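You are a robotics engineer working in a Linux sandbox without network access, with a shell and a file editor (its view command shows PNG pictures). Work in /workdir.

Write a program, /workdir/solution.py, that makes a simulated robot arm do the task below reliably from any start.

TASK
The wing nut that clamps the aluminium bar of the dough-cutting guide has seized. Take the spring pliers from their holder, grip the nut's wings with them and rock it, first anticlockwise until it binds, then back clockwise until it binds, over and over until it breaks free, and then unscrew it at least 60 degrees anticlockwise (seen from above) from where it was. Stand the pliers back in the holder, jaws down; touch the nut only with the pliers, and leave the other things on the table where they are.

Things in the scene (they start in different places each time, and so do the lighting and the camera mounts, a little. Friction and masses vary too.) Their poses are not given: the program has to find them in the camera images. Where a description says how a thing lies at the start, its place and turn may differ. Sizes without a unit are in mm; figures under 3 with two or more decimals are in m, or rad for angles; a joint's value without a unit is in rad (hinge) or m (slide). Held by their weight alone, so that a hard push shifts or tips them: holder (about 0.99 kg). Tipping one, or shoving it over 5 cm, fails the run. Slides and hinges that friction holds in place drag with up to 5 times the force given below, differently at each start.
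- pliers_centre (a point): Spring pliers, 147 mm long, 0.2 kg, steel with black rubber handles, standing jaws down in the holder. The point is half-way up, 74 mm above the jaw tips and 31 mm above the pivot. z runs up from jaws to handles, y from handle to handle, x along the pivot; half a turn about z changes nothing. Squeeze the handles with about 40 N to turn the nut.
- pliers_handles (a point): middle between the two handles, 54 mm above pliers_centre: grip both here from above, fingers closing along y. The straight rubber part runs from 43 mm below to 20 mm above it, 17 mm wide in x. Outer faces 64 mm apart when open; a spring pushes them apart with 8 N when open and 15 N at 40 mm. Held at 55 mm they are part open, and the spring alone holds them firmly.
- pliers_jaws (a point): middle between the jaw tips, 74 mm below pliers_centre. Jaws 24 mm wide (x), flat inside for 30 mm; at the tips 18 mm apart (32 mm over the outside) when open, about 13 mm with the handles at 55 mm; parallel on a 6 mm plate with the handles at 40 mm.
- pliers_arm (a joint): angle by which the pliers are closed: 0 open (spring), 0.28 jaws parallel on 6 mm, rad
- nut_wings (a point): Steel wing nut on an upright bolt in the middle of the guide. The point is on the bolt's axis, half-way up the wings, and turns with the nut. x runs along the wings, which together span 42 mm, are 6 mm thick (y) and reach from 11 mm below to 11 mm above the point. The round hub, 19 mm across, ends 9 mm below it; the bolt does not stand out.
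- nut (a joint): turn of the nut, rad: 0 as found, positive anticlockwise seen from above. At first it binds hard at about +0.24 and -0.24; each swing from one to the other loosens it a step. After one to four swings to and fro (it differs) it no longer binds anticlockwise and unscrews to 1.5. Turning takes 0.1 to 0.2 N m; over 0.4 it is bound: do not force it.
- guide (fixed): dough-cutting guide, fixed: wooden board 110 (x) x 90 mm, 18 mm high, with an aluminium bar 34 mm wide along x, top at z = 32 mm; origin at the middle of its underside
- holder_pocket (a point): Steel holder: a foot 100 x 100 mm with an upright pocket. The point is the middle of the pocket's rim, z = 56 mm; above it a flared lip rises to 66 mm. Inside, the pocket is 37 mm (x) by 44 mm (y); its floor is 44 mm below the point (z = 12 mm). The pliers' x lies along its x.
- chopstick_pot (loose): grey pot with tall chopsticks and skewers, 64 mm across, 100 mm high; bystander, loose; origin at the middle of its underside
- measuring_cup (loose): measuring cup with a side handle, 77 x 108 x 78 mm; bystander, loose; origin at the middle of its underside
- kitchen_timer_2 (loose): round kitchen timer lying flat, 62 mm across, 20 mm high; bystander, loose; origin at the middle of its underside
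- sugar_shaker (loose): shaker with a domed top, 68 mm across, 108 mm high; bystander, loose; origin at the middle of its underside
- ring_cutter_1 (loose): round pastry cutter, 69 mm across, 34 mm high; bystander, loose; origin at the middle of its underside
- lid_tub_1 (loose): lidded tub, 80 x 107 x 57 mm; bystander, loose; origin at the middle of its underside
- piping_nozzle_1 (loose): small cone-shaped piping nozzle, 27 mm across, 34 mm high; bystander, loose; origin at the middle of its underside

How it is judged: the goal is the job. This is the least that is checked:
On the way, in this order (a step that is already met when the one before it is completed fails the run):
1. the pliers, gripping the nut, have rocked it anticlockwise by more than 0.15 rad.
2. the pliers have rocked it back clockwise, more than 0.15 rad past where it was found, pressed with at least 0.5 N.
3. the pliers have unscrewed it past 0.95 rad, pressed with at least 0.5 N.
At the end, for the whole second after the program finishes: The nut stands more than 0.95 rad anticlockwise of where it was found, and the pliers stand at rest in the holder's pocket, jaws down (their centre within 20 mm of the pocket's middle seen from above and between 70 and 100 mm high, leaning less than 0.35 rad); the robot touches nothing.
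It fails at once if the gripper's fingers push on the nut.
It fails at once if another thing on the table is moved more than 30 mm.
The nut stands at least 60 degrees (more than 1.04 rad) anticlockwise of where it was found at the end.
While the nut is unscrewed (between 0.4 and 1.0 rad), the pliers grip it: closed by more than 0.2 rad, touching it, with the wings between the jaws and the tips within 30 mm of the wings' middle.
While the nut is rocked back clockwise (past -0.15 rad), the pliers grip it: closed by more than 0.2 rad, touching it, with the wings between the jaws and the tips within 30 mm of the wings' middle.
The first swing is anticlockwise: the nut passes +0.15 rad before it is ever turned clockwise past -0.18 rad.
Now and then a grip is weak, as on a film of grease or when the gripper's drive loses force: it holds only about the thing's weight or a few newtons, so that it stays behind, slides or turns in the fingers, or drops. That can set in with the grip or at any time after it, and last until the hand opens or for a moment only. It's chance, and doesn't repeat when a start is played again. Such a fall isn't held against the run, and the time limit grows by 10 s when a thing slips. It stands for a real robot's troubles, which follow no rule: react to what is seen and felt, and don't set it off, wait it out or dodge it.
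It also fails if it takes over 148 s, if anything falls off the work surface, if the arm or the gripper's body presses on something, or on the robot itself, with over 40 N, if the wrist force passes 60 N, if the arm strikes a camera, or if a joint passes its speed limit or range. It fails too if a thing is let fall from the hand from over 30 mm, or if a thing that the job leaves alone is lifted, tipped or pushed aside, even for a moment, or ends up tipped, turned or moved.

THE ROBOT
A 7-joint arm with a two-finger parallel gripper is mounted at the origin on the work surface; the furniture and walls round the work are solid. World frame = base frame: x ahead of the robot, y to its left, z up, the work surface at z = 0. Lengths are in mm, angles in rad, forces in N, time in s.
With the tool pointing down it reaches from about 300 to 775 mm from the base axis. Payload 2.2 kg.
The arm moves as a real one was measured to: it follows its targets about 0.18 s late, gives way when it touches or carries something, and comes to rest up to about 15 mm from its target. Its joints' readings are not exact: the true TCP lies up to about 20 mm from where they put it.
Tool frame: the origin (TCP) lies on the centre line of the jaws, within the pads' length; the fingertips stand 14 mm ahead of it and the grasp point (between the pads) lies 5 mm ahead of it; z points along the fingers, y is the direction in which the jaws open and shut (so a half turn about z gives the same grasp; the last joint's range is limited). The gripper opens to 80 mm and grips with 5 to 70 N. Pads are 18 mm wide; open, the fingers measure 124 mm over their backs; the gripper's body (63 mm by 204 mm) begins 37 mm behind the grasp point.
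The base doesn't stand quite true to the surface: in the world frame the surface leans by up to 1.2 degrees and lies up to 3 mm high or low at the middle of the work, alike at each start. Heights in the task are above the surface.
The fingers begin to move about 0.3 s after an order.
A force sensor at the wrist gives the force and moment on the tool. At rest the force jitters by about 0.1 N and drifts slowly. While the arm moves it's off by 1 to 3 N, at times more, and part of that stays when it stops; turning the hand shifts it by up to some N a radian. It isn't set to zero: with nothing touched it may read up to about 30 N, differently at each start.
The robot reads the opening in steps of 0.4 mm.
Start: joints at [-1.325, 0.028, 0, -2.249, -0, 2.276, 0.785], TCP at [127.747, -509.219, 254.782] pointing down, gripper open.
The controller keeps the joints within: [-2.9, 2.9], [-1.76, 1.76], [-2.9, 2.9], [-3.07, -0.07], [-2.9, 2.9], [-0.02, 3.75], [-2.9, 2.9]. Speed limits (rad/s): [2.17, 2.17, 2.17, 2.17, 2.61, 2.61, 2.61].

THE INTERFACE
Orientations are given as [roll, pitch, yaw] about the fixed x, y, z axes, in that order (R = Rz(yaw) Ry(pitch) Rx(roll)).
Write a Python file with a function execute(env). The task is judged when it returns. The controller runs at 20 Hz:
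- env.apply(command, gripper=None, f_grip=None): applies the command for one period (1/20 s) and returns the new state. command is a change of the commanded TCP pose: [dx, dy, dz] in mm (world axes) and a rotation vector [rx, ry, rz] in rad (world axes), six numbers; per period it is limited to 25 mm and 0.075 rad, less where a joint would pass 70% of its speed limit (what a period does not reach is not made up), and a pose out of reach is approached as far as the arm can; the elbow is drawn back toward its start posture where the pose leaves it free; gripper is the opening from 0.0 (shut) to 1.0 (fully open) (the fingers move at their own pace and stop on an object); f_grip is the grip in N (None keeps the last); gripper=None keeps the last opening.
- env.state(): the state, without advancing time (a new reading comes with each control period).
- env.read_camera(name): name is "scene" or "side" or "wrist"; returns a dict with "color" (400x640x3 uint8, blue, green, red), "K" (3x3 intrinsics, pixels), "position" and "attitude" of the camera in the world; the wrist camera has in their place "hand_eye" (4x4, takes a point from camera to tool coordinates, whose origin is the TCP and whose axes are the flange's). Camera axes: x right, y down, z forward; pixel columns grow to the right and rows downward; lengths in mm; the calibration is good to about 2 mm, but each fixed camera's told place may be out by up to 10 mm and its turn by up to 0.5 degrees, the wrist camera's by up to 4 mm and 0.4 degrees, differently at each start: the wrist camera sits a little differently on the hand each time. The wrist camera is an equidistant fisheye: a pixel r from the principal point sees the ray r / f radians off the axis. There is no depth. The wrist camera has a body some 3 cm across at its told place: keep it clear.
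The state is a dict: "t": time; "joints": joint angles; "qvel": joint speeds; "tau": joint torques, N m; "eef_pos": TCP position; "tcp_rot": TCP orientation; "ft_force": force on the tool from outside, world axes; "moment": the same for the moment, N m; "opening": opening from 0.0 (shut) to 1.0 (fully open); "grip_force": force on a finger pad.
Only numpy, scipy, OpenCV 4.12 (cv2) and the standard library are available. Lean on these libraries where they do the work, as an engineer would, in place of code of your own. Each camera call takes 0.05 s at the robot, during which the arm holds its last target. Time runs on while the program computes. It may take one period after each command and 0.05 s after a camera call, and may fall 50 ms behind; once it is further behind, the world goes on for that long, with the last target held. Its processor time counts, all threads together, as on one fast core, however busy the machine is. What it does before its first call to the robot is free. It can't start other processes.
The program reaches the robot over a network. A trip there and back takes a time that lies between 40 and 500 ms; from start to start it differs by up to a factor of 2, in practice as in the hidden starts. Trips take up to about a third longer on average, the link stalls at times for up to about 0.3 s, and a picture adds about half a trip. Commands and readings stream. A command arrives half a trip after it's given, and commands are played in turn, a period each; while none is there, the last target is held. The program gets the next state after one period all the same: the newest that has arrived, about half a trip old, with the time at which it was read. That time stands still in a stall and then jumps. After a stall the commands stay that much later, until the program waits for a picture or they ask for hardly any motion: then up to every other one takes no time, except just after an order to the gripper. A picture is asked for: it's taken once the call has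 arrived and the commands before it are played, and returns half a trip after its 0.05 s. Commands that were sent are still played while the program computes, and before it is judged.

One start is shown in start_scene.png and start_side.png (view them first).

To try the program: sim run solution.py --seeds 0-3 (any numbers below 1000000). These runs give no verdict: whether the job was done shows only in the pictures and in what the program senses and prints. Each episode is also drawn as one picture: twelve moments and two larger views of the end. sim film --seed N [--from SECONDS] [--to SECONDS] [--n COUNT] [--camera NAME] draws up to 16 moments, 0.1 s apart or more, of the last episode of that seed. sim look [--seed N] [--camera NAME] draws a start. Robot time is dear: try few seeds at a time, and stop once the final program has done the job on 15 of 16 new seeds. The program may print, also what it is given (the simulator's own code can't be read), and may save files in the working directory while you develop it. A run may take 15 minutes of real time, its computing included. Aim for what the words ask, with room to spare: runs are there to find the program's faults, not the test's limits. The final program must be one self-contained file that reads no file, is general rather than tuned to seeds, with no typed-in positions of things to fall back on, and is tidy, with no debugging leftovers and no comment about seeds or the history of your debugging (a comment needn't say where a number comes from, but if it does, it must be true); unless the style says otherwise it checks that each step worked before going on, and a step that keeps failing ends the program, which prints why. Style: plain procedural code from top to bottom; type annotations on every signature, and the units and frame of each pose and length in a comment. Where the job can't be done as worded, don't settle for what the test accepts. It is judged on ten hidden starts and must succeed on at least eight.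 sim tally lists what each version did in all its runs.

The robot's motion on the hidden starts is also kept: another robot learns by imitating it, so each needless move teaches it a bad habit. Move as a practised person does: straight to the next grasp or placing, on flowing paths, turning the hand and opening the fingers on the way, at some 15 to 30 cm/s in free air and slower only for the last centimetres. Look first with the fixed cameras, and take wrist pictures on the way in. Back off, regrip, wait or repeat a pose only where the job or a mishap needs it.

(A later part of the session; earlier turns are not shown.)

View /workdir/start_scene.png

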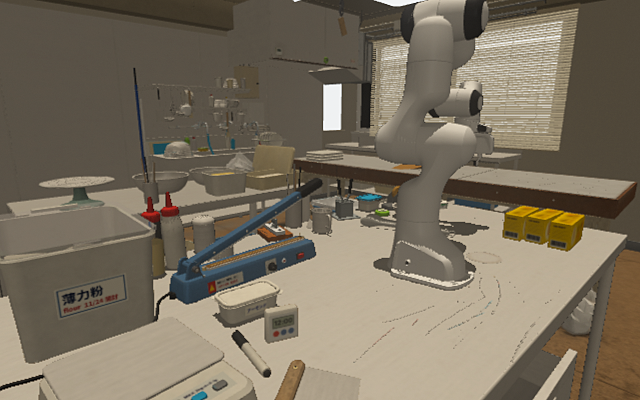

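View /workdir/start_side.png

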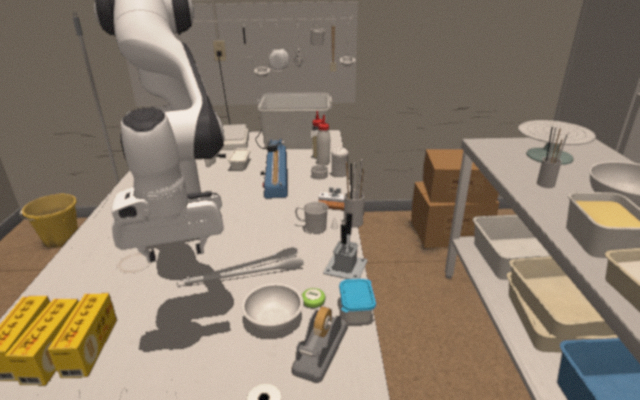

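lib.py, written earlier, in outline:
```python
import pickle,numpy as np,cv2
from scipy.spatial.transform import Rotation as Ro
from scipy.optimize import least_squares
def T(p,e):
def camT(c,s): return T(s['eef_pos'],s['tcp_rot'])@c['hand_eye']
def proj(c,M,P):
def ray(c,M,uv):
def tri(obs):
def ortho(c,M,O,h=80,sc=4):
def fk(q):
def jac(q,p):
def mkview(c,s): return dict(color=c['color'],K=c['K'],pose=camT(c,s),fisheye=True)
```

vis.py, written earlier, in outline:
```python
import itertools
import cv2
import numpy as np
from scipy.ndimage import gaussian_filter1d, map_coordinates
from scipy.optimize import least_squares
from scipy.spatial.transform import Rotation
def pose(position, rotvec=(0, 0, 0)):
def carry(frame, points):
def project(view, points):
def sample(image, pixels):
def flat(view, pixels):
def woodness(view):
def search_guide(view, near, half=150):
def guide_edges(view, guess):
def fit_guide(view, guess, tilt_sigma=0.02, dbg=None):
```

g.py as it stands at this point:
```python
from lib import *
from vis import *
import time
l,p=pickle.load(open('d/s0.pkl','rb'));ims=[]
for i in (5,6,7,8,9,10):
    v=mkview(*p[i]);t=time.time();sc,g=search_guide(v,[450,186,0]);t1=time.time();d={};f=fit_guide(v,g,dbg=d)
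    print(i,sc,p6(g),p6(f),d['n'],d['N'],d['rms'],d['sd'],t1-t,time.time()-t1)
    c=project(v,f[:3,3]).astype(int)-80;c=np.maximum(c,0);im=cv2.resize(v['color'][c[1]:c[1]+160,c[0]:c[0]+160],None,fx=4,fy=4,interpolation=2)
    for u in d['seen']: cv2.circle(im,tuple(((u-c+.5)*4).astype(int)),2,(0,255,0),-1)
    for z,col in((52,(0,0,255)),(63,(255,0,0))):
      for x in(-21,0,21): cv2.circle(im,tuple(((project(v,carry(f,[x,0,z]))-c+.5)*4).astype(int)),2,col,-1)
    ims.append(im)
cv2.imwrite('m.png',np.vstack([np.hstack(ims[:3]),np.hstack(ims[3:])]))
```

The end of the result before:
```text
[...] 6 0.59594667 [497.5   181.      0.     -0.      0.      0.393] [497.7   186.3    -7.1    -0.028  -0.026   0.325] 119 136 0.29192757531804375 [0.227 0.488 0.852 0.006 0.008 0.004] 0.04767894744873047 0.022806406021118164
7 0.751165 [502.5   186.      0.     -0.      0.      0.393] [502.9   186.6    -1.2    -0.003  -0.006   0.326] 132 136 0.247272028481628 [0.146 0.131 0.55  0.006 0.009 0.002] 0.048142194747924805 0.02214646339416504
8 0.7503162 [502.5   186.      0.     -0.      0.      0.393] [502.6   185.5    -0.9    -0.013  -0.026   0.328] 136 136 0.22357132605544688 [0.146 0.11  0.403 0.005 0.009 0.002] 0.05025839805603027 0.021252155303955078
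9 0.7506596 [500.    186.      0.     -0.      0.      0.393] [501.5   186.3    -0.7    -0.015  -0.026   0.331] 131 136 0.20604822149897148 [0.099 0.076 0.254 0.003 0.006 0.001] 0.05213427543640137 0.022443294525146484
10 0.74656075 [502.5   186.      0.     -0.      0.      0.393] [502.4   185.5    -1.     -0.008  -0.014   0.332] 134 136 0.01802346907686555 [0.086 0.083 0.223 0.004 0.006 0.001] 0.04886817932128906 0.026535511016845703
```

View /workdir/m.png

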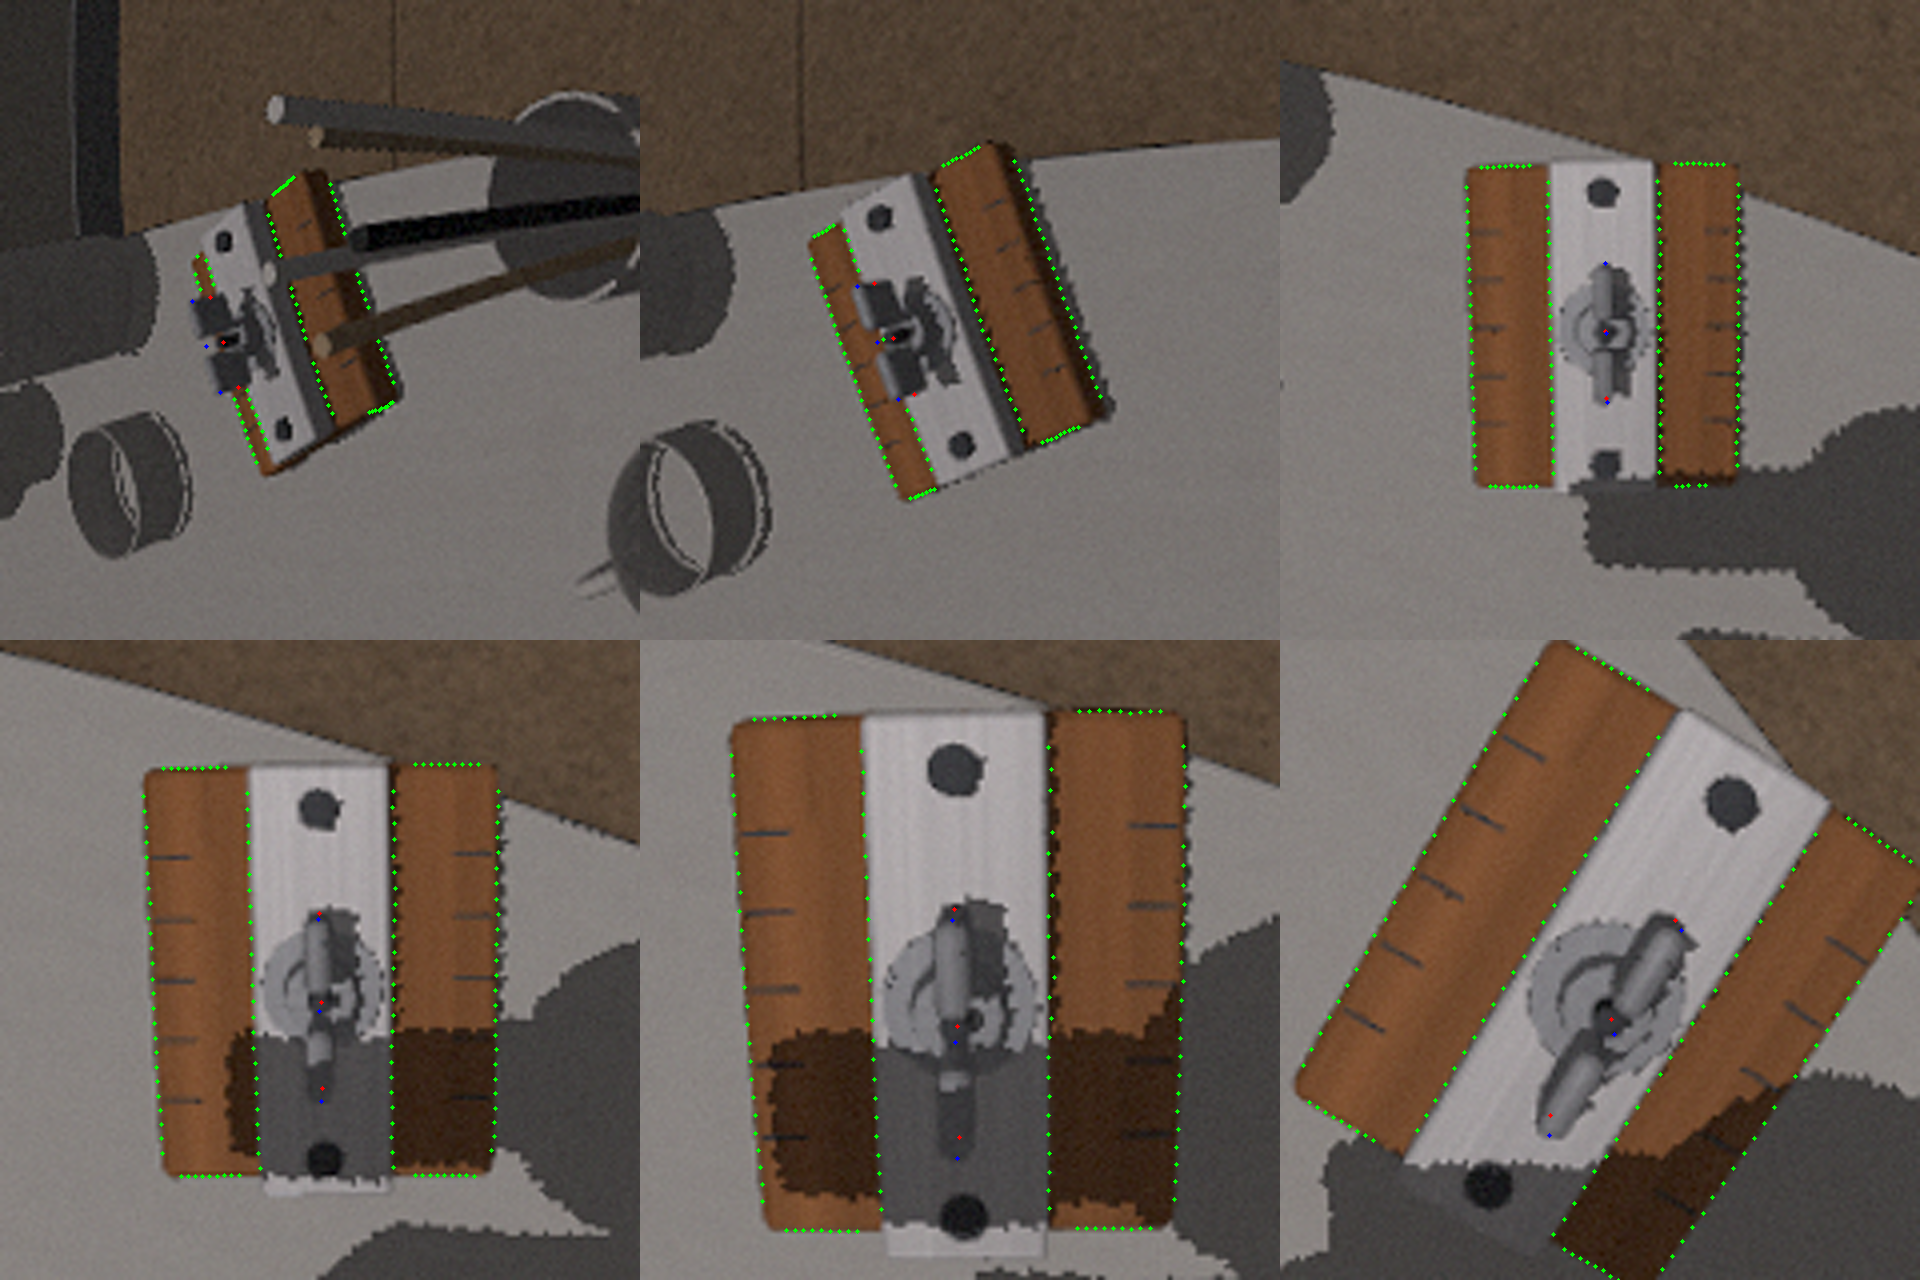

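```bash
cd /workdir; cat > p2b.py <<'E'

import pickle
from types import SimpleNamespace
FLIP=pose([0,0,0],[np.pi,0,0])
def gap(a,b):
    return np.r_[a[:3,3]-b[:3,3],Rotation.from_matrix(a[:3,:3]@b[:3,:3].T).as_rotvec()]
def shifted(a,d):
    o=pose(a[:3,3]+d[:3],d[3:]);o[:3,:3]=o[:3,:3]@a[:3,:3];return o
def tcp(s): return pose(s['eef_pos'],Rotation.from_euler('xyz',s['tcp_rot']).as_rotvec())
def execute(env):
    np.set_printoptions(suppress=True,linewidth=200,precision=3)
    s=env.state();A=SimpleNamespace(s=s,cmd=tcp(s),aim=tcp(s),bias=np.zeros(6),past=[tcp(s)]*16);log=[];pics=[];tag=['']
    def tick(aim,g=None,f=None,gain=0):
        A.past.append(A.cmd)
        if gain:
            lag=np.mean([gap(p,tcp(A.s)) for p in A.past[-16:-12]],0)
            A.bias+=gain*.05*(lag-A.bias)
        c=shifted(aim,A.bias);A.s=env.apply(gap(c,A.cmd),gripper=g,f_grip=f);A.cmd=c;A.aim=aim;log.append((tag[0],aim,c,A.s))
    def move(goal,T,g=None,f=None):
        a=A.aim;d=gap(goal,a);n=int(T*20)
        for i in range(1,n+1):
            u=i/n;tick(shifted(a,d*u*u*(3-2*u)),g,f)
    def hold(T,g=None,f=None,gain=0):
        for i in range(int(T*20)): tick(A.aim,g,f,gain)
    def pic():
        c=env.read_camera('wrist');A.s=s=env.state();pics.append((c,s));print(len(pics)-1,tag[0],round(s['t'],1),gap(tcp(s),A.aim),s['opening']*80,s['grip_force'],s['ft_force'])
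        return dict(color=c['color'],K=c['K'],pose=tcp(s)@c['hand_eye'],fisheye=True)
    P=pose([484,-260,151],Rotation.from_euler('xyz',[-.02,-.033,-.556]).as_rotvec())
    G=P@pose([0,0,5])@FLIP
    move(shifted(G,np.r_[0,0,130,0,0,0]),2.5);hold(.5);pic()
    tag[0]='down';move(G@pose([0,0,-40]),.8);hold(.7);hold(2,gain=2);move(G,.8);hold(.7);pic()
    tag[0]='grip';hold(1.5,55/80,40);pic()
    tag[0]='lift';move(G@pose([0,0,-240]),1.5)
    N=pose([502,186,0],[0,0,.33])
    H=lambda z:N@pose([0,0,z+133])@FLIP
    move(H(255),2);hold(.5);v=pic();N=fit_guide(v,N);print(N)
    move(H(150),1);hold(.5);v=pic();N=fit_guide(v,N);print(N)
    tag[0]='hover';move(H(78),1);hold(.7);hold(2.5,gain=2);v=pic()
    f0=A.s['ft_force'].copy();tag[0]='touch'
    for i in range(120):
        tick(A.aim@pose([0,0,.4]))
        if A.s['ft_force'][2]-f0[2]>5: break
    hold(.7);z=(np.linalg.inv(N)@tcp(A.s))[2,3]-133;print('touch',z,A.s['ft_force']-f0);pic()
    if z<50:
        move(H(z+3),.5);tag[0]='squeeze';hold(2,0.,40);pic()
        a=A.aim;m0=A.s['moment'][2];th=0
        for k,sg in enumerate((1,-1,1)):
            tag[0]='swing%d'%k
            for i in range(300):
                th+=sg*(.012 if th*sg<.19 else .002);tick(a@pose([0,0,0],[0,0,-th]))
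                if (m0-A.s['moment'][2])*sg>.4 or abs(th)>.45: break
            hold(.7);pic()
        move(a,1)
    pickle.dump((log,pics,N),open('/workdir/d/s0b.pkl','wb'))
E
cat vis.py p2b.py > p2.py; sim run p2.py --seeds 0;  python3 -c "
import cv2,numpy as np,pickle
l,p,N=pickle.load(open('d/s0b.pkl','rb'))
im=[cv2.resize((255*(c['color'][90:370,200:480]/190)**.7).clip(0,255).astype('u1'),(640,640),interpolation=2) for c,s in p[1:]]
im+=[im[0]*0]*9
cv2.imwrite('m.png',np.vstack([np.hstack(im[i*3:i*3+3]) for i in range(3)]))"
```

View /workdir/m.png

```text
seed 0: ran (33.16 s)
  peaks (forces smoothed over 0.04 s; joint_speed as a share of its limit): {'wrist_N': 6.59, 'joint_speed': 0.23}
  printed:
    0  3.6 [-3.602  4.586 -0.691  0.006 -0.016  0.007] 80.00695652173914 0.0 [ 0.472  4.377 -7.872]
    1 down 9.5 [-3.036  1.295  2.046 -0.004 -0.001 -0.001] 80.00695652173914 0.0 [ 0.666  4.23  -7.698]
    2 grip 12.0 [-2.465 -0.38   4.152 -0.011 -0.005 -0.002] 55.30434782608695 10.673169876677662 [-0.031  4.219 -3.225]
    3 lift 16.9 [-8.372 -0.505 -6.158 -0.023 -0.01  -0.036] 55.30434782608695 9.635494929661945 [ -0.037   2.665 -10.015]
    [[  0.948  -0.319  -0.    503.536]
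     [  0.319   0.948   0.008 184.76 ]
     [ -0.002  -0.008   1.     -2.194]
     [  0.      0.      0.      1.   ]]
    4 lift 19.3 [-3.764  1.788 -3.035 -0.012  0.018 -0.01 ] 55.30434782608695 9.635066698065202 [ -0.345   2.67  -10.023]
    [[  0.946  -0.321  -0.036 502.492]
     [  0.322   0.947   0.013 184.837]
     [  0.03   -0.024   0.999  -2.628]
     [  0.      0.      0.      1.   ]]
    5 hover 24.5 [ 1.128 -0.28  -0.936 -0.01  -0.004 -0.006] 55.30434782608695 9.635775970291434 [ -0.219   2.319 -10.037]
    touch 52.039873195207036 [-0.66   0.306  8.553]
    6 touch 31.6 [ 2.392  0.365 18.057 -0.001 -0.026 -0.006] 55.30434782608695 10.783100612888745 [-0.705  2.282 -1.001]
seed 0 drawn, picture: /workdir/pics/film_3_0.png
1 run
```

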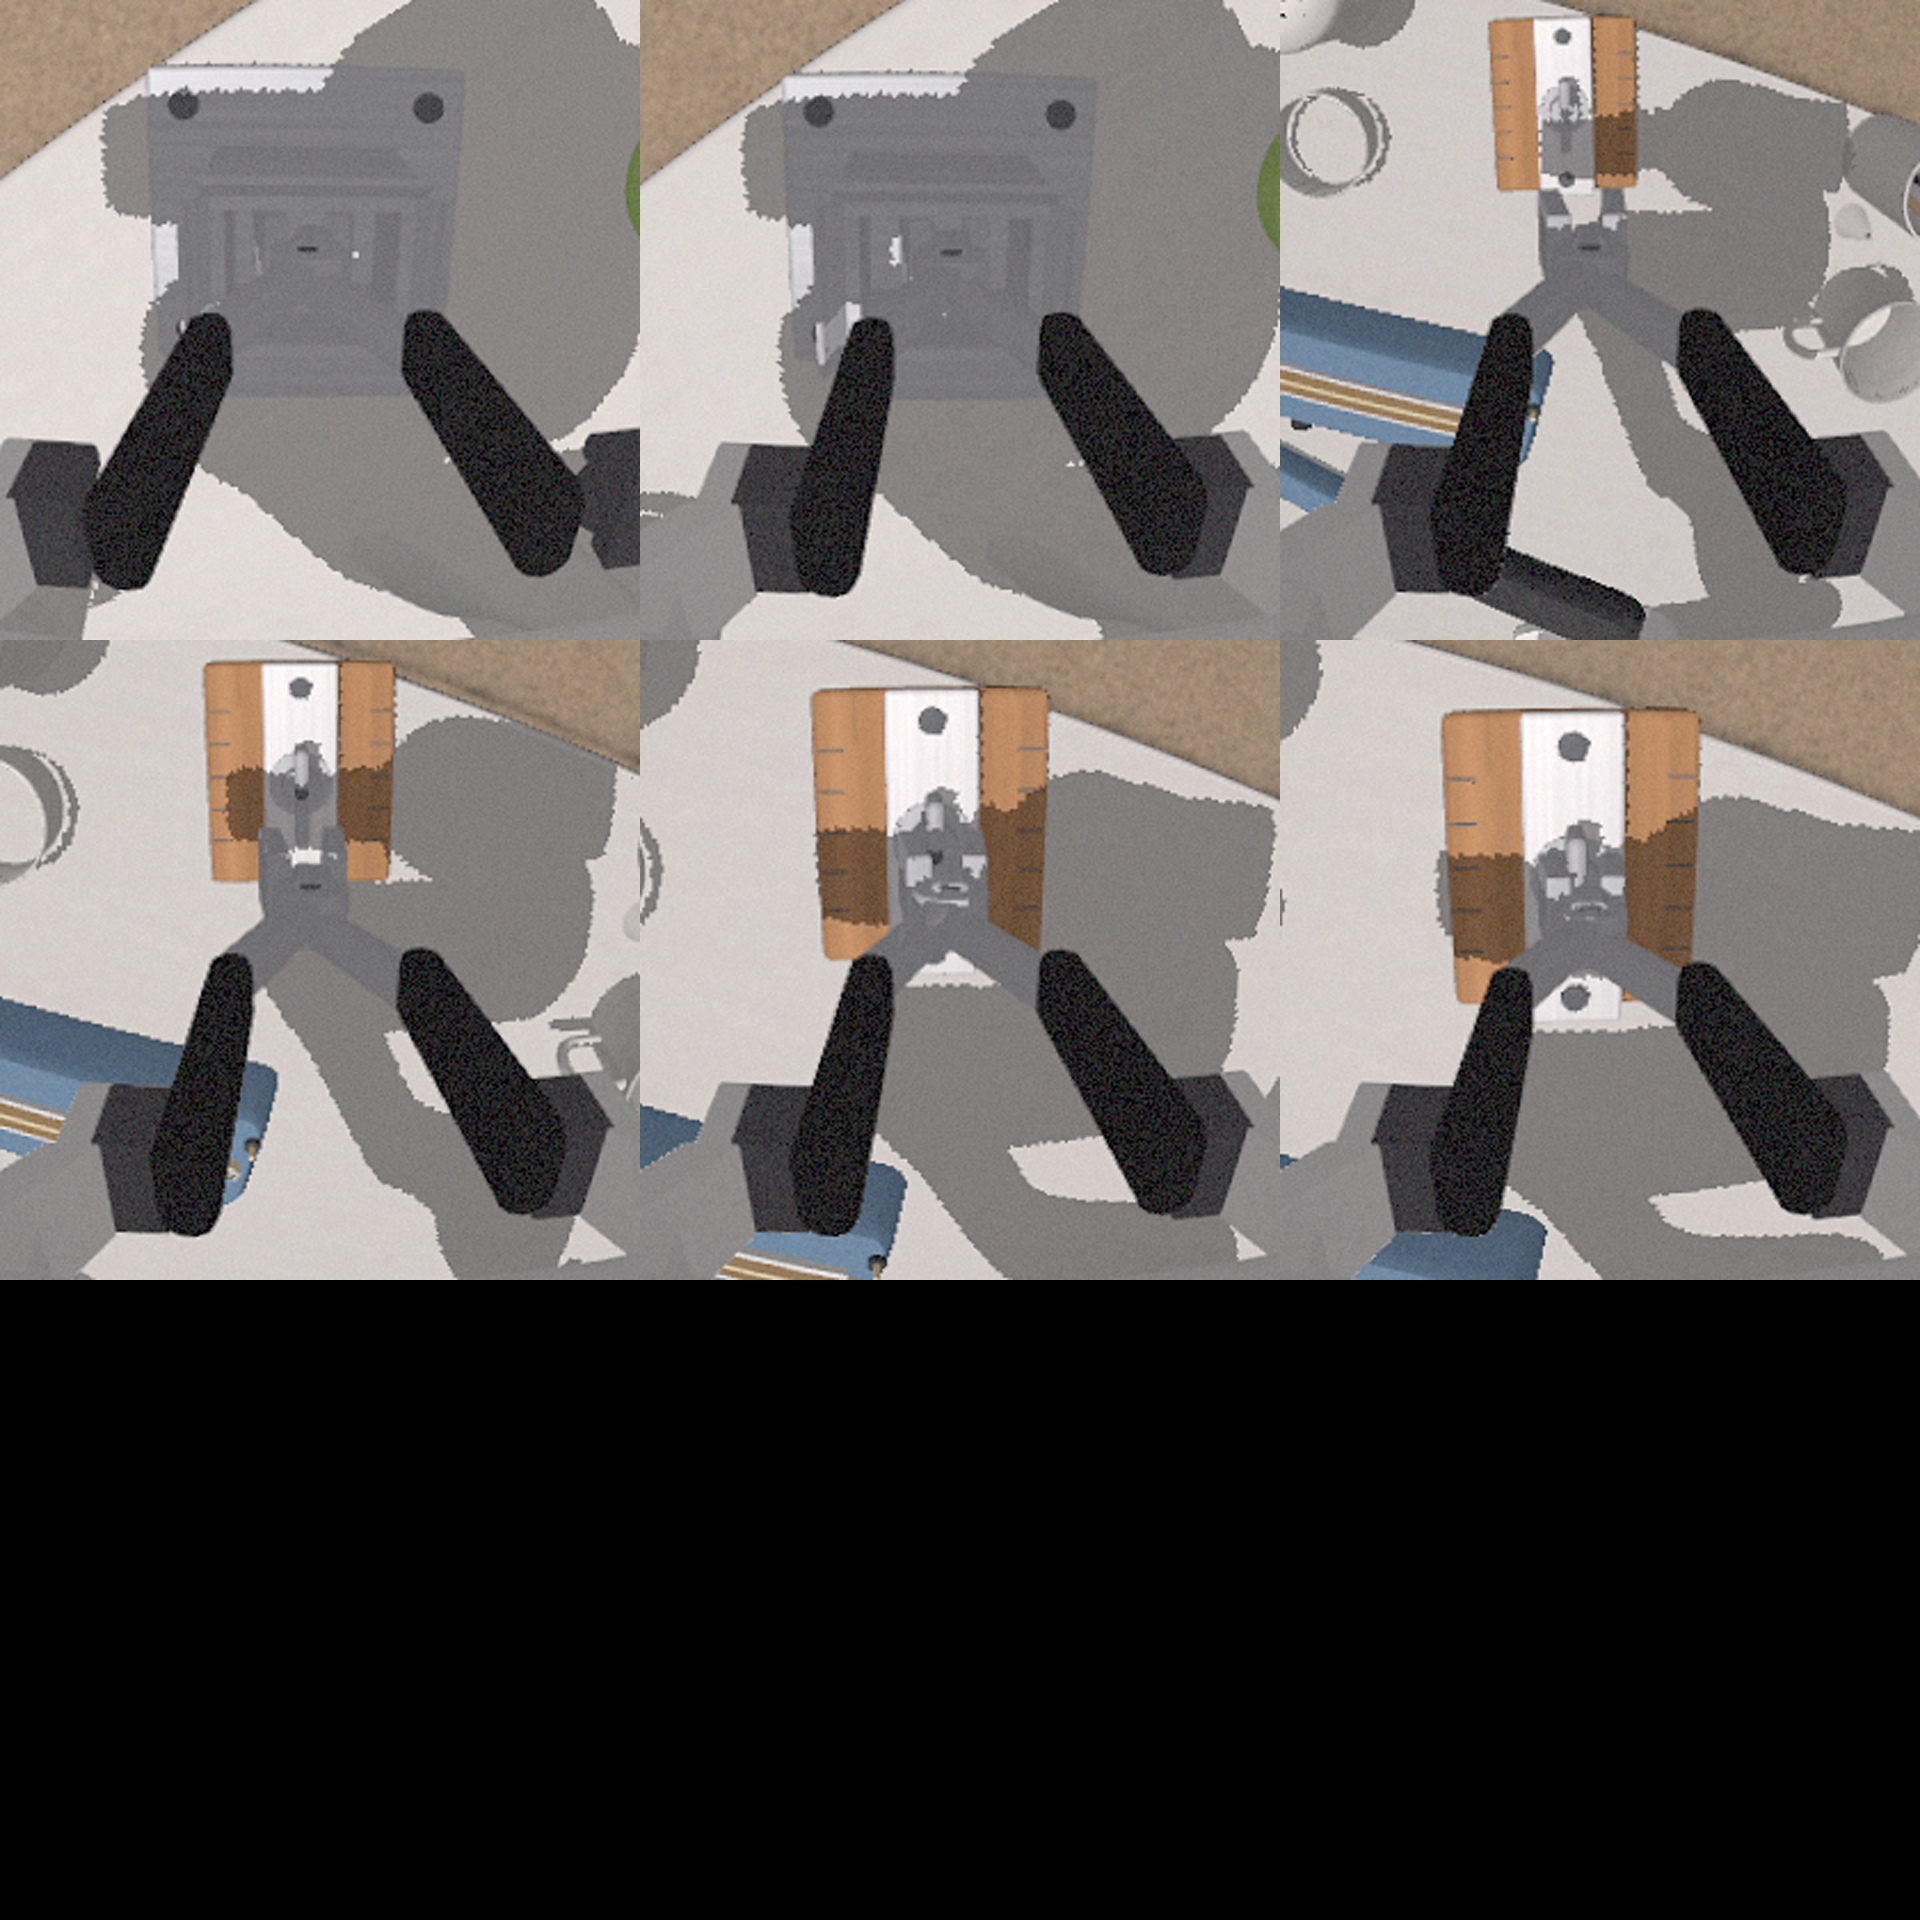

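```bash
cd /workdir; cat >> vis.py <<'E'

BALL = np.array([[np.cos(a) * np.cos(e), np.sin(a) * np.cos(e), np.sin(e)] for e in np.linspace(-1.3, 1.3, 7) for a in np.arange(12) * np.pi / 6])
HANDLE = (np.array(list(itertools.product((-4.9, 4.9), (14.7, 16.4), (45.4, 101.3))))[:, None] + 3.6 * BALL).reshape(-1, 3)
def swung(points, closed):
    """points of +y / -y handle in closed frame -> pliers frame"""
    a = np.sign(points[:, 1]) * (closed - 0.28) / 2
    return np.stack([points[:, 0], points[:, 1] * np.cos(a) - points[:, 2] * np.sin(a), points[:, 1] * np.sin(a) + points[:, 2] * np.cos(a) - 85], 1)
def handle_edges(view, frame, closed):
    pts, normals = [], []
    for side in (1, -1):
        body = HANDLE * [1, side, 1]
        px = project(view, carry(frame, swung(body, closed)))
        ring = cv2.convexHull(flat(view, px).astype(np.float32), returnPoints=False)[:, 0]
        ring = np.r_[ring, ring[0]]
        arc = np.r_[0, np.cumsum(np.linalg.norm(np.diff(px[ring], axis=0), axis=1))]
        at = np.linspace(0, arc[-1], 70, endpoint=False)
        p = np.stack([np.interp(at, arc, body[ring, k]) for k in range(3)], 1)
        px = project(view, carry(frame, swung(p, closed)))
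        t = np.roll(px, -1, 0) - np.roll(px, 1, 0)
        pts.append(p); normals.append(t[:, ::-1] * [1, -1] / np.linalg.norm(t, axis=1)[:, None])
    return np.vstack(pts), np.vstack(normals)
def fit_pliers(view, guess, closed, sig, reaches=(12, 5, 2.5), dbg=None):
    grey = cv2.GaussianBlur(view["color"].astype(np.float32).mean(2), (0, 0), 0.6)
    x = np.zeros(7)
    for reach in reaches:
        frame = guess @ pose(x[:3], x[3:6])
        pts, normal = handle_edges(view, frame, closed + x[6])
        px = project(view, carry(frame, swung(pts, closed + x[6])))
        steps = np.arange(-reach - 2, reach + 2.01, 0.25)
        along = normal[:, ::-1] * [1, -1]
        prof = sample(grey, px[:, None, None] + steps[:, None, None] * normal[:, None, None] + np.array([-1., 0, 1])[:, None] * along[:, None, None]).mean(2)
        black = np.percentile(prof[:, :8].mean(1), 30)
        step = np.log(prof[:, 16:] + 4) - np.log(np.maximum(prof[:, :-16], black) + 4)
        step = step * (prof[:, :-16] < 1.5 * black + 6)
        rows = np.arange(len(px))
        k = 8 + step.argmax(1)
        rise = gaussian_filter1d(prof, 2, axis=1, order=1) * (np.abs(np.arange(len(steps)) - k[:, None]) <= 6)
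        good = step.max(1) > 0.5
        k = rise.argmax(1)
        if good.sum() < 50: return None
        seen = (px + steps[k, None] * normal)[good]
        def misfit(x):
            r = np.sum((project(view, carry(guess @ pose(x[:3], x[3:6]), swung(pts[good], closed + x[6]))) - seen) * normal[good], 1)
            return np.r_[r, x / sig]
        fit = least_squares(misfit, x, loss="soft_l1", f_scale=0.5, x_scale=[1, 1, 1, .02, .02, .02, .02], max_nfev=12, ftol=1e-3)
        x = fit.x
    if dbg is not None: dbg.update(seen=seen, n=good.sum(), N=len(good), rms=np.median(np.abs(fit.fun)), sd=np.sqrt(np.diag(np.linalg.inv(fit.jac.T@fit.jac)))*.4)
    return guess @ pose(x[:3], x[3:6]), closed + x[6]
E
cat > g.py <<'E'
from lib import *
from vis import *
import time
l,p,N=pickle.load(open('d/s0b.pkl','rb'));ims=[]
for i in range(7):
    v=mkview(*p[i]);s=p[i][1];E=T(s['eef_pos'],s['tcp_rot']);t=time.time();d={}
    if i<2: f,q=fit_pliers(v,T([480,-262,148],[0,0,-.5]),0,np.array([30,30,30,.1,.1,1,.001]),dbg=d)
    else: f,q=fit_pliers(v,E@T([0,0,5],[np.pi,0,0]),.105,np.array([10,10,10,.1,.1,.1,.05]),dbg=d)
    h=np.linalg.inv(E@T([0,0,5],[np.pi,0,0]))@f
    print(i,p6(f),p6(h),'q %.3f'%q,'tips',carry(h,[0,0,-128]),d['n'],round(d['rms'],2),d['sd'],round(time.time()-t,3))
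    if i>2:
        g=fit_guide(v,N,dbg=d);print('   guide',p6(g),d['n'],'tips in guide',carry(np.linalg.inv(g)@f,[0,0,-128]));seen=d['seen']
        fit_pliers(v,f,q,np.array([10,10,10,.1,.1,.1,.05]),dbg=d)
    c=np.array([200,90]);im=cv2.resize((255*(v['color'][90:370,200:480]/190)**.7).clip(0,255).astype('u1'),None,fx=2.3,fy=2.3,interpolation=2)
    for u in d['seen']: cv2.circle(im,tuple(((u-c+.5)*2.3).astype(int)),1,(0,255,0),-1)
    w=9-q*43/2
    for x in (12,-12):
      for y in(-w-7,-w,w,w+7): cv2.circle(im,tuple(((project(v,carry(f,[x,y,-128]))-c+.5)*2.3).astype(int)),1,(0,0,255),-1)
    if i: ims.append(im)
cv2.imwrite('m.png',np.vstack([np.hstack(ims[:3]),np.hstack(ims[3:])]))
for tag,a,c,s in l:
    if tag in('hover','touch','grip'): print(tag,round(s['t'],2),p6(a)[:3],p6(c)[:3],s['eef_pos'].round(1),s['tcp_rot'],s['ft_force'].round(1),round(s['opening']*80,1),round(s['grip_force'],1)) if int(s['t']*20)%3==0 else 0
E
OMP_NUM_THREADS=1 python3 g.py
```

View /workdir/m.png

```text
0 [ 484.7   -260.6    151.6     -0.036   -0.012   -0.553] [   0.8     -1.3   -128.9     -0.018    0.014   -0.003] q -0.000 tips [  -1.098   -3.622 -256.817] 140 0.21 [0.086 0.048 0.303 0.002 0.002 0.002 0.   ] 0.04
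1 [ 484.5   -258.5    151.9     -0.038   -0.02    -0.548] [ 2.8    2.1   -1.2    0.001 -0.001  0.01 ] q -0.000 tips [   2.958    2.217 -129.168] 138 0.22 [0.069 0.037 0.084 0.001 0.002 0.002 0.001] 0.035
2 [ 482.9   -262.6    152.2     -0.015   -0.026   -0.548] [ 2.2   -1.1   -3.1    0.028  0.013  0.01 ] q 0.111 tips [   0.512    2.576 -131.056] 140 0.16 [0.185 0.042 0.18  0.001 0.003 0.002 0.002] 0.034
3 [495.9   184.8   373.3     0.009  -0.007   0.304] [ 2.    -1.1   -3.6    0.032 -0.006  0.009] q 0.110 tips [   2.826    3.059 -131.535] 139 0.25 [0.213 0.046 0.206 0.001 0.003 0.002 0.002] 0.035
   guide [503.7   184.6    -2.4    -0.008  -0.033   0.326] 135 tips in guide [  1.143  -0.867 247.753]
4 [501.8   188.2   269.1     0.014   0.02    0.324] [ 2.    -1.1   -3.6    0.033 -0.009  0.01 ] q 0.109 tips [   3.115    3.12  -131.54 ] 139 0.22 [0.192 0.044 0.184 0.001 0.003 0.002 0.002] 0.033
   guide [502.5   184.8    -2.6    -0.01   -0.051   0.327] 120 tips in guide [  5.048   2.338 143.738]
5 [498.6   186.8   199.      0.005  -0.03    0.333] [ 2.2   -1.    -3.4    0.03   0.001  0.011] q 0.111 tips [   1.994    2.889 -131.375] 140 0.22 [0.189 0.044 0.184 0.001 0.003 0.002 0.002] 0.036
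   guide [501.3   186.5    -1.     -0.015  -0.042   0.33 ] 107 tips in guide [ 3.931 -1.479 71.887]
6 [501.3   186.8   174.2    -0.001   0.004   0.329] [ 1.7   -1.    -3.2    0.033  0.059  0.007] q 0.111 tips [  -5.794    3.19  -130.936] 139 0.22 [0.195 0.043 0.189 0.001 0.003 0.002 0.002] 0.035
   guide [500.6   186.9    -0.6    -0.012  -0.037   0.331] 105 tips in guide [ 1.583 -1.348 46.795]
grip 9.64 [ 483.9 -259.8  156. ] [ 479.4 -259.9  156.9] [ 480.9 -258.6  158.1] [ 3.118 -0.036 -0.557] [ 0.8  4.2 -7.7] 80.0 0.0
grip 9.77 [ 483.9 -259.8  156. ] [ 479.4 -259.9  156.9] [ 480.8 -258.5  158. ] [ 3.118 -0.036 -0.557] [ 0.6  4.2 -7.6] 80.0 0.0
grip 9.92 [ 483.9 -259.8  156. ] [ 479.4 -259.9  156.9] [ 480.8 -258.5  158. ] [ 3.118 -0.036 -0.557] [ 0.7  4.2 -7.6] 80.0 0.0
grip 10.05 [ 483.9 -259.8  156. ] [ 479.4 -259.9  156.9] [ 480.8 -258.6  158.1] [ 3.118 -0.036 -0.557] [ 0.7  4.1 -7.7] 80.0 0.0
grip 10.07 [ 483.9 -259.8  156. ] [ 479.4 -259.9  156.9] [ 480.8 -258.6  158. ] [ 3.118 -0.036 -0.557] [ 0.6  4.1 -7.5] 80.0 0.0
grip 10.23 [ 483.9 -259.8  156. ] [ 479.4 -259.9  156.9] [ 480.8 -258.6  158. ] [ 3.118 -0.036 -0.558] [ 0.6  4.2 -7.6] 80.0 0.0
grip 10.39 [ 483.9 -259.8  156. ] [ 479.4 -259.9  156.9] [ 480.8 -258.6  158.1] [ 3.118 -0.036 -0.557] [ 0.7  4.2 -7.7] 80.0 0.0
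grip 10.54 [ 483.9 -259.8  156. ] [ 479.4 -259.9  156.9] [ 480.9 -258.6  158.1] [ 3.118 -0.036 -0.557] [ 0.9  4.2 -7.4] 70.1 0.1
grip 10.67 [ 483.9 -259.8  156. ] [ 479.4 -259.9  156.9] [ 481.4 -259.6  159.5] [ 3.117 -0.041 -0.558] [ 0.8  3.2 -3.5] 58.3 9.8
grip 10.8 [ 483.9 -259.8  156. ] [ 479.4 -259.9  156.9] [ 481.2 -260.4  160.1] [ 3.117 -0.043 -0.559] [-0.2  4.1 -3. ] 55.3 10.6
grip 10.96 [ 483.9 -259.8  156. ] [ 479.4 -259.9  156.9] [ 481.3 -260.4  160.1] [ 3.117 -0.043 -0.559] [-0.1  4.3 -2.9] 55.3 10.7
hover 19.38 [503.2 187.  278.8] [498.7 186.9 279.6] [499.7 188.8 277.8] [3.129 0.023 0.315] [-0.4  2.7 -9.9] 55.3 9.6
hover 19.52 [502.1 187.1 269.5] [497.6 187.  270.3] [499.7 188.7 277.8] [3.129 0.023 0.315] [-0.3  2.6 -9.9] 55.3 9.6
hover 19.69 [500.4 187.2 255.2] [495.9 187.1 256.1] [499.7 188.7 277.8] [3.129 0.023 0.314] [-0.2  2.6 -9.9] 55.3 9.6
hover 19.83 [498.5 187.3 239.1] [494.  187.2 240. ] [499.7 188.7 277.8] [3.129 0.023 0.314] [-0.2  2.7 -9.9] 55.3 9.6
hover 19.96 [496.7 187.4 223.9] [492.2 187.4 224.8] [499.7 188.7 277.8] [3.129 0.023 0.314] [-0.3  2.6 -9.8] 55.3 9.6
hover 20.13 [495.  187.5 210.2] [490.5 187.5 211.1] [499.6 188.7 275.8] [3.128 0.018 0.316] [ 0.1  2.3 -9.2] 55.3 9.6
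hover 20.29 [494.8 187.5 208.2] [490.3 187.5 209.1] [498.  188.4 266.8] [3.126 0.013 0.32 ] [-0.4  2.8 -9.2] 55.3 9.6
hover 20.41 [494.8 187.5 208.2] [490.3 187.5 209.1] [496.8 188.3 257. ] [3.124 0.009 0.322] [-0.3  3.  -9.7] 55.3 9.6
hover 20.59 [494.8 187.5 208.2] [490.3 187.5 209.1] [494.7 188.3 237.6] [3.119 0.002 0.324] [  0.5   2.6 -10.5] 55.3 9.6
hover 20.74 [494.8 187.5 208.2] [490.3 187.5 209.1] [492.7 188.3 221.8] [ 3.115 -0.003  0.325] [ -1.4   2.3 -11.1] 55.3 9.6
hover 20.89 [494.8 187.5 208.2] [490.3 187.5 209.1] [491.3 188.4 210.3] [ 3.113 -0.006  0.325] [ -0.3   2.  -10.8] 55.3 9.6
hover 21.04 [494.8 187.5 208.2] [490.6 187.4 208.9] [490.7 188.5 206. ] [ 3.112 -0.008  0.325] [ -0.6   2.6 -10.2] 55.3 9.6
hover 21.16 [494.8 187.5 208.2] [491.6 187.2 209.6] [490.9 188.5 205.9] [ 3.112 -0.009  0.325] [-0.3  2.6 -9.8] 55.3 9.6
hover 21.32 [494.8 187.5 208.2] [492.3 187.  210. ] [491.1 188.5 206. ] [ 3.111 -0.009  0.325] [-0.4  2.7 -9.7] 55.3 9.6
hover 21.49 [494.8 187.5 208.2] [492.8 186.9 210.4] [491.1 188.4 205.9] [ 3.111 -0.009  0.325] [-0.5  2.9 -9.7] 55.3 9.6
hover 21.62 [494.8 187.5 208.2] [493.1 186.8 210.7] [491.1 188.4 205.9] [ 3.11  -0.009  0.325] [-0.4  2.9 -9.8] 55.3 9.6
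hover 21.78 [494.8 187.5 208.2] [493.5 186.7 210.9] [491.8 188.4 206.2] [ 3.11  -0.012  0.325] [-0.   3.4 -9.8] 55.3 9.6
hover 21.91 [494.8 187.5 208.2] [493.8 186.6 211.1] [492.7 188.3 206.5] [ 3.11  -0.016  0.324] [-0.3  2.5 -9.3] 55.3 9.6
hover 22.09 [494.8 187.5 208.2] [493.8 186.5 211.2] [493.9 188.  206.9] [ 3.11  -0.021  0.323] [-0.4  2.6 -9.7] 55.3 9.6
hover 22.38 [494.8 187.5 208.2] [493.7 186.5 211.5] [494.8 187.8 207.3] [ 3.109 -0.025  0.322] [ -0.4   3.  -10. ] 55.3 9.6
hover 22.52 [494.8 187.5 208.2] [493.6 186.5 211.5] [495.2 187.7 207.4] [ 3.109 -0.027  0.322] [-0.3  3.2 -9.9] 55.3 9.6
hover 22.69 [494.8 187.5 208.2] [493.5 186.5 211.6] [495.7 187.6 207.6] [ 3.109 -0.029  0.322] [ -0.4   2.6 -10. ] 55.3 9.6
hover 22.84 [494.8 187.5 208.2] [493.3 186.5 211.6] [495.9 187.6 207.7] [ 3.109 -0.03   0.322] [ -0.1   2.9 -10.1] 55.3 9.6
hover 22.97 [494.8 187.5 208.2] [493.  186.5 211.7] [496.1 187.5 207.7] [ 3.109 -0.031  0.321] [ -0.4   2.6 -10.1] 55.3 9.6
hover 23.12 [494.8 187.5 208.2] [492.9 186.5 211.7] [496.2 187.5 207.8] [ 3.108 -0.031  0.321] [-0.4  2.5 -9.8] 55.3 9.6
hover 23.29 [494.8 187.5 208.2] [492.7 186.5 211.8] [496.4 187.5 207.8] [ 3.108 -0.032  0.321] [ -0.4   2.8 -10. ] 55.3 9.6
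hover 23.44 [494.8 187.5 208.2] [492.4 186.6 211.8] [496.3 187.5 207.8] [ 3.108 -0.032  0.321] [ -0.5   2.8 -10. ] 55.3 9.6
touch 24.63 [494.8 187.5 207.4] [492.5 186.5 211. ] [495.9 187.3 207.3] [ 3.107 -0.031  0.322] [ -0.2   2.4 -10.2] 55.3 9.6
touch 24.64 [494.8 187.5 207. ] [492.5 186.5 210.6] [496.  187.3 207.3] [ 3.107 -0.031  0.322] [ -0.2   2.4 -10.1] 55.3 9.6
touch 24.9 [494.9 187.5 205. ] [492.6 186.5 208.6] [496.  187.2 207.3] [ 3.107 -0.031  0.322] [ -0.2   2.4 -10.1] 55.3 9.6
touch 25.2 [495.  187.5 203. ] [492.6 186.5 206.6] [496.  187.3 207.3] [ 3.107 -0.031  0.322] [ -0.3   2.4 -10. ] 55.3 9.6
touch 25.38 [495.  187.5 201.4] [492.7 186.5 205. ] [495.7 187.1 206.8] [ 3.107 -0.032  0.322] [ -0.4   2.5 -10.1] 55.3 9.6
touch 25.53 [495.1 187.4 199.8] [492.7 186.4 203.4] [495.3 186.9 206.1] [ 3.107 -0.032  0.322] [-0.4  2.4 -9.8] 55.3 9.6
touch 25.69 [495.1 187.4 199. ] [492.8 186.4 202.6] [495.  186.8 205.5] [ 3.107 -0.033  0.322] [-0.6  2.5 -9.6] 55.3 9.6
touch 25.83 [495.2 187.4 197.8] [492.8 186.4 201.4] [494.6 186.6 204.9] [ 3.106 -0.033  0.322] [-0.3  2.5 -9.4] 55.3 9.6
touch 25.99 [495.2 187.4 196.6] [492.9 186.4 200.2] [494.3 186.4 204.3] [ 3.106 -0.034  0.322] [-0.5  2.5 -9.4] 55.3 9.6
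touch 26.14 [495.3 187.4 195.4] [492.9 186.4 199. ] [494.  186.3 203.6] [ 3.106 -0.034  0.322] [-0.   2.4 -9.9] 55.3 9.6
touch 26.29 [495.3 187.4 194.2] [492.9 186.4 197.8] [493.8 186.2 202.7] [ 3.106 -0.034  0.322] [ -0.4   2.6 -10.1] 55.3 9.6
touch 26.4 [495.3 187.4 193.4] [493.  186.4 197. ] [493.8 186.2 201.9] [ 3.107 -0.034  0.322] [ -0.4   2.1 -10. ] 55.3 9.6
touch 26.55 [495.4 187.3 192.2] [493.  186.3 195.8] [493.8 186.2 200.8] [ 3.107 -0.034  0.322] [ -0.5   2.5 -10.1] 55.3 9.6
touch 26.7 [495.4 187.3 191. ] [493.1 186.3 194.6] [493.9 186.1 199.8] [ 3.107 -0.034  0.322] [ -0.7   2.7 -10.1] 55.3 9.6
touch 26.87 [495.5 187.3 189.4] [493.1 186.3 193. ] [493.9 186.1 198.4] [ 3.107 -0.034  0.322] [ -0.9   2.4 -10.1] 55.3 9.6
touch 27.18 [495.6 187.3 186.6] [493.2 186.3 190.2] [494.  186.1 195.9] [ 3.107 -0.034  0.322] [-0.3  2.6 -9.8] 55.3 9.6
touch 27.49 [495.7 187.2 184.6] [493.3 186.2 188.2] [494.1 186.1 193.6] [ 3.107 -0.034  0.322] [-0.1  2.9 -9.6] 55.3 9.6
touch 27.64 [495.7 187.2 183.4] [493.3 186.2 187. ] [494.1 186.1 192.8] [ 3.107 -0.034  0.322] [-0.5  2.9 -9.8] 55.3 9.6
touch 27.75 [495.7 187.2 182.2] [493.4 186.2 185.8] [494.1 186.1 192.1] [ 3.107 -0.034  0.322] [-0.5  2.6 -9.8] 55.3 9.6
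touch 27.94 [495.8 187.2 181. ] [493.4 186.2 184.6] [494.2 186.  190.6] [ 3.107 -0.034  0.322] [-0.8  2.4 -9.9] 55.3 9.6
touch 28.08 [495.8 187.2 179.8] [493.5 186.2 183.4] [494.2 186.  189.4] [ 3.107 -0.034  0.322] [-0.2  2.6 -9.8] 55.3 9.6
touch 28.23 [495.9 187.2 178.6] [493.5 186.2 182.2] [494.3 186.1 188.2] [ 3.107 -0.034  0.322] [ -0.7   2.6 -10.2] 55.3 9.6
touch 28.65 [496.  187.1 175. ] [493.6 186.1 178.6] [494.4 186.1 184.8] [ 3.108 -0.034  0.322] [ 0.3  2.8 -9.8] 55.3 9.6
touch 28.8 [496.1 187.1 173.8] [493.7 186.1 177.4] [494.4 186.2 183.7] [ 3.108 -0.034  0.322] [-0.2  2.9 -9.7] 55.3 9.6
touch 28.98 [496.1 187.1 172.6] [493.7 186.1 176.2] [494.7 186.3 182.8] [ 3.108 -0.036  0.322] [-0.1  3.  -8.8] 55.3 9.7
touch 29.13 [496.1 187.1 171.4] [493.8 186.1 175. ] [494.9 186.3 182.8] [ 3.108 -0.037  0.322] [-0.4  2.5 -8.5] 55.3 9.8
touch 29.27 [496.2 187.1 170.2] [493.8 186.1 173.8] [495.1 186.4 182.7] [ 3.108 -0.038  0.322] [-0.5  2.4 -8. ] 55.3 9.9
touch 29.4 [496.2 187.  169.4] [493.8 186.1 173. ] [495.4 186.5 182.7] [ 3.108 -0.039  0.322] [-0.7  2.5 -7.5] 55.3 10.0
touch 29.44 [496.2 187.  169. ] [493.9 186.  172.6] [495.5 186.5 182.8] [ 3.108 -0.039  0.322] [-0.6  2.6 -7.3] 55.3 10.0
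touch 29.57 [496.3 187.  167.8] [493.9 186.  171.4] [495.7 186.6 182.6] [ 3.108 -0.041  0.322] [-0.9  2.6 -6.9] 55.3 10.1
touch 29.73 [496.3 187.  166.6] [493.9 186.  170.2] [496.1 186.6 182.6] [ 3.108 -0.042  0.322] [-0.6  2.7 -6.3] 55.3 10.1
touch 29.85 [496.3 187.  165.8] [494.  186.  169.4] [496.3 186.8 182.6] [ 3.108 -0.043  0.322] [-0.5  2.9 -5.8] 55.3 10.2
touch 30.02 [496.4 187.  164.2] [494.  186.  167.9] [496.6 186.8 182.5] [ 3.108 -0.045  0.322] [-0.7  2.7 -5. ] 55.3 10.3
touch 30.15 [496.4 187.  164.2] [494.  186.  167.9] [496.9 186.9 182.5] [ 3.108 -0.046  0.322] [-0.8  2.6 -4. ] 55.3 10.4
touch 30.15 [496.4 187.  164.2] [494.  186.  167.9] [496.9 186.9 182.5] [ 3.108 -0.046  0.322] [-0.8  2.6 -4. ] 55.3 10.4
touch 30.34 [496.4 187.  164.2] [494.  186.  167.9] [497.4 187.  182.5] [ 3.109 -0.048  0.322] [-0.5  2.6 -3.4] 55.3 10.5
touch 30.63 [496.4 187.  164.2] [494.  186.  167.9] [498.  187.1 182.4] [ 3.109 -0.051  0.322] [-0.8  2.3 -2.3] 55.3 10.6
```

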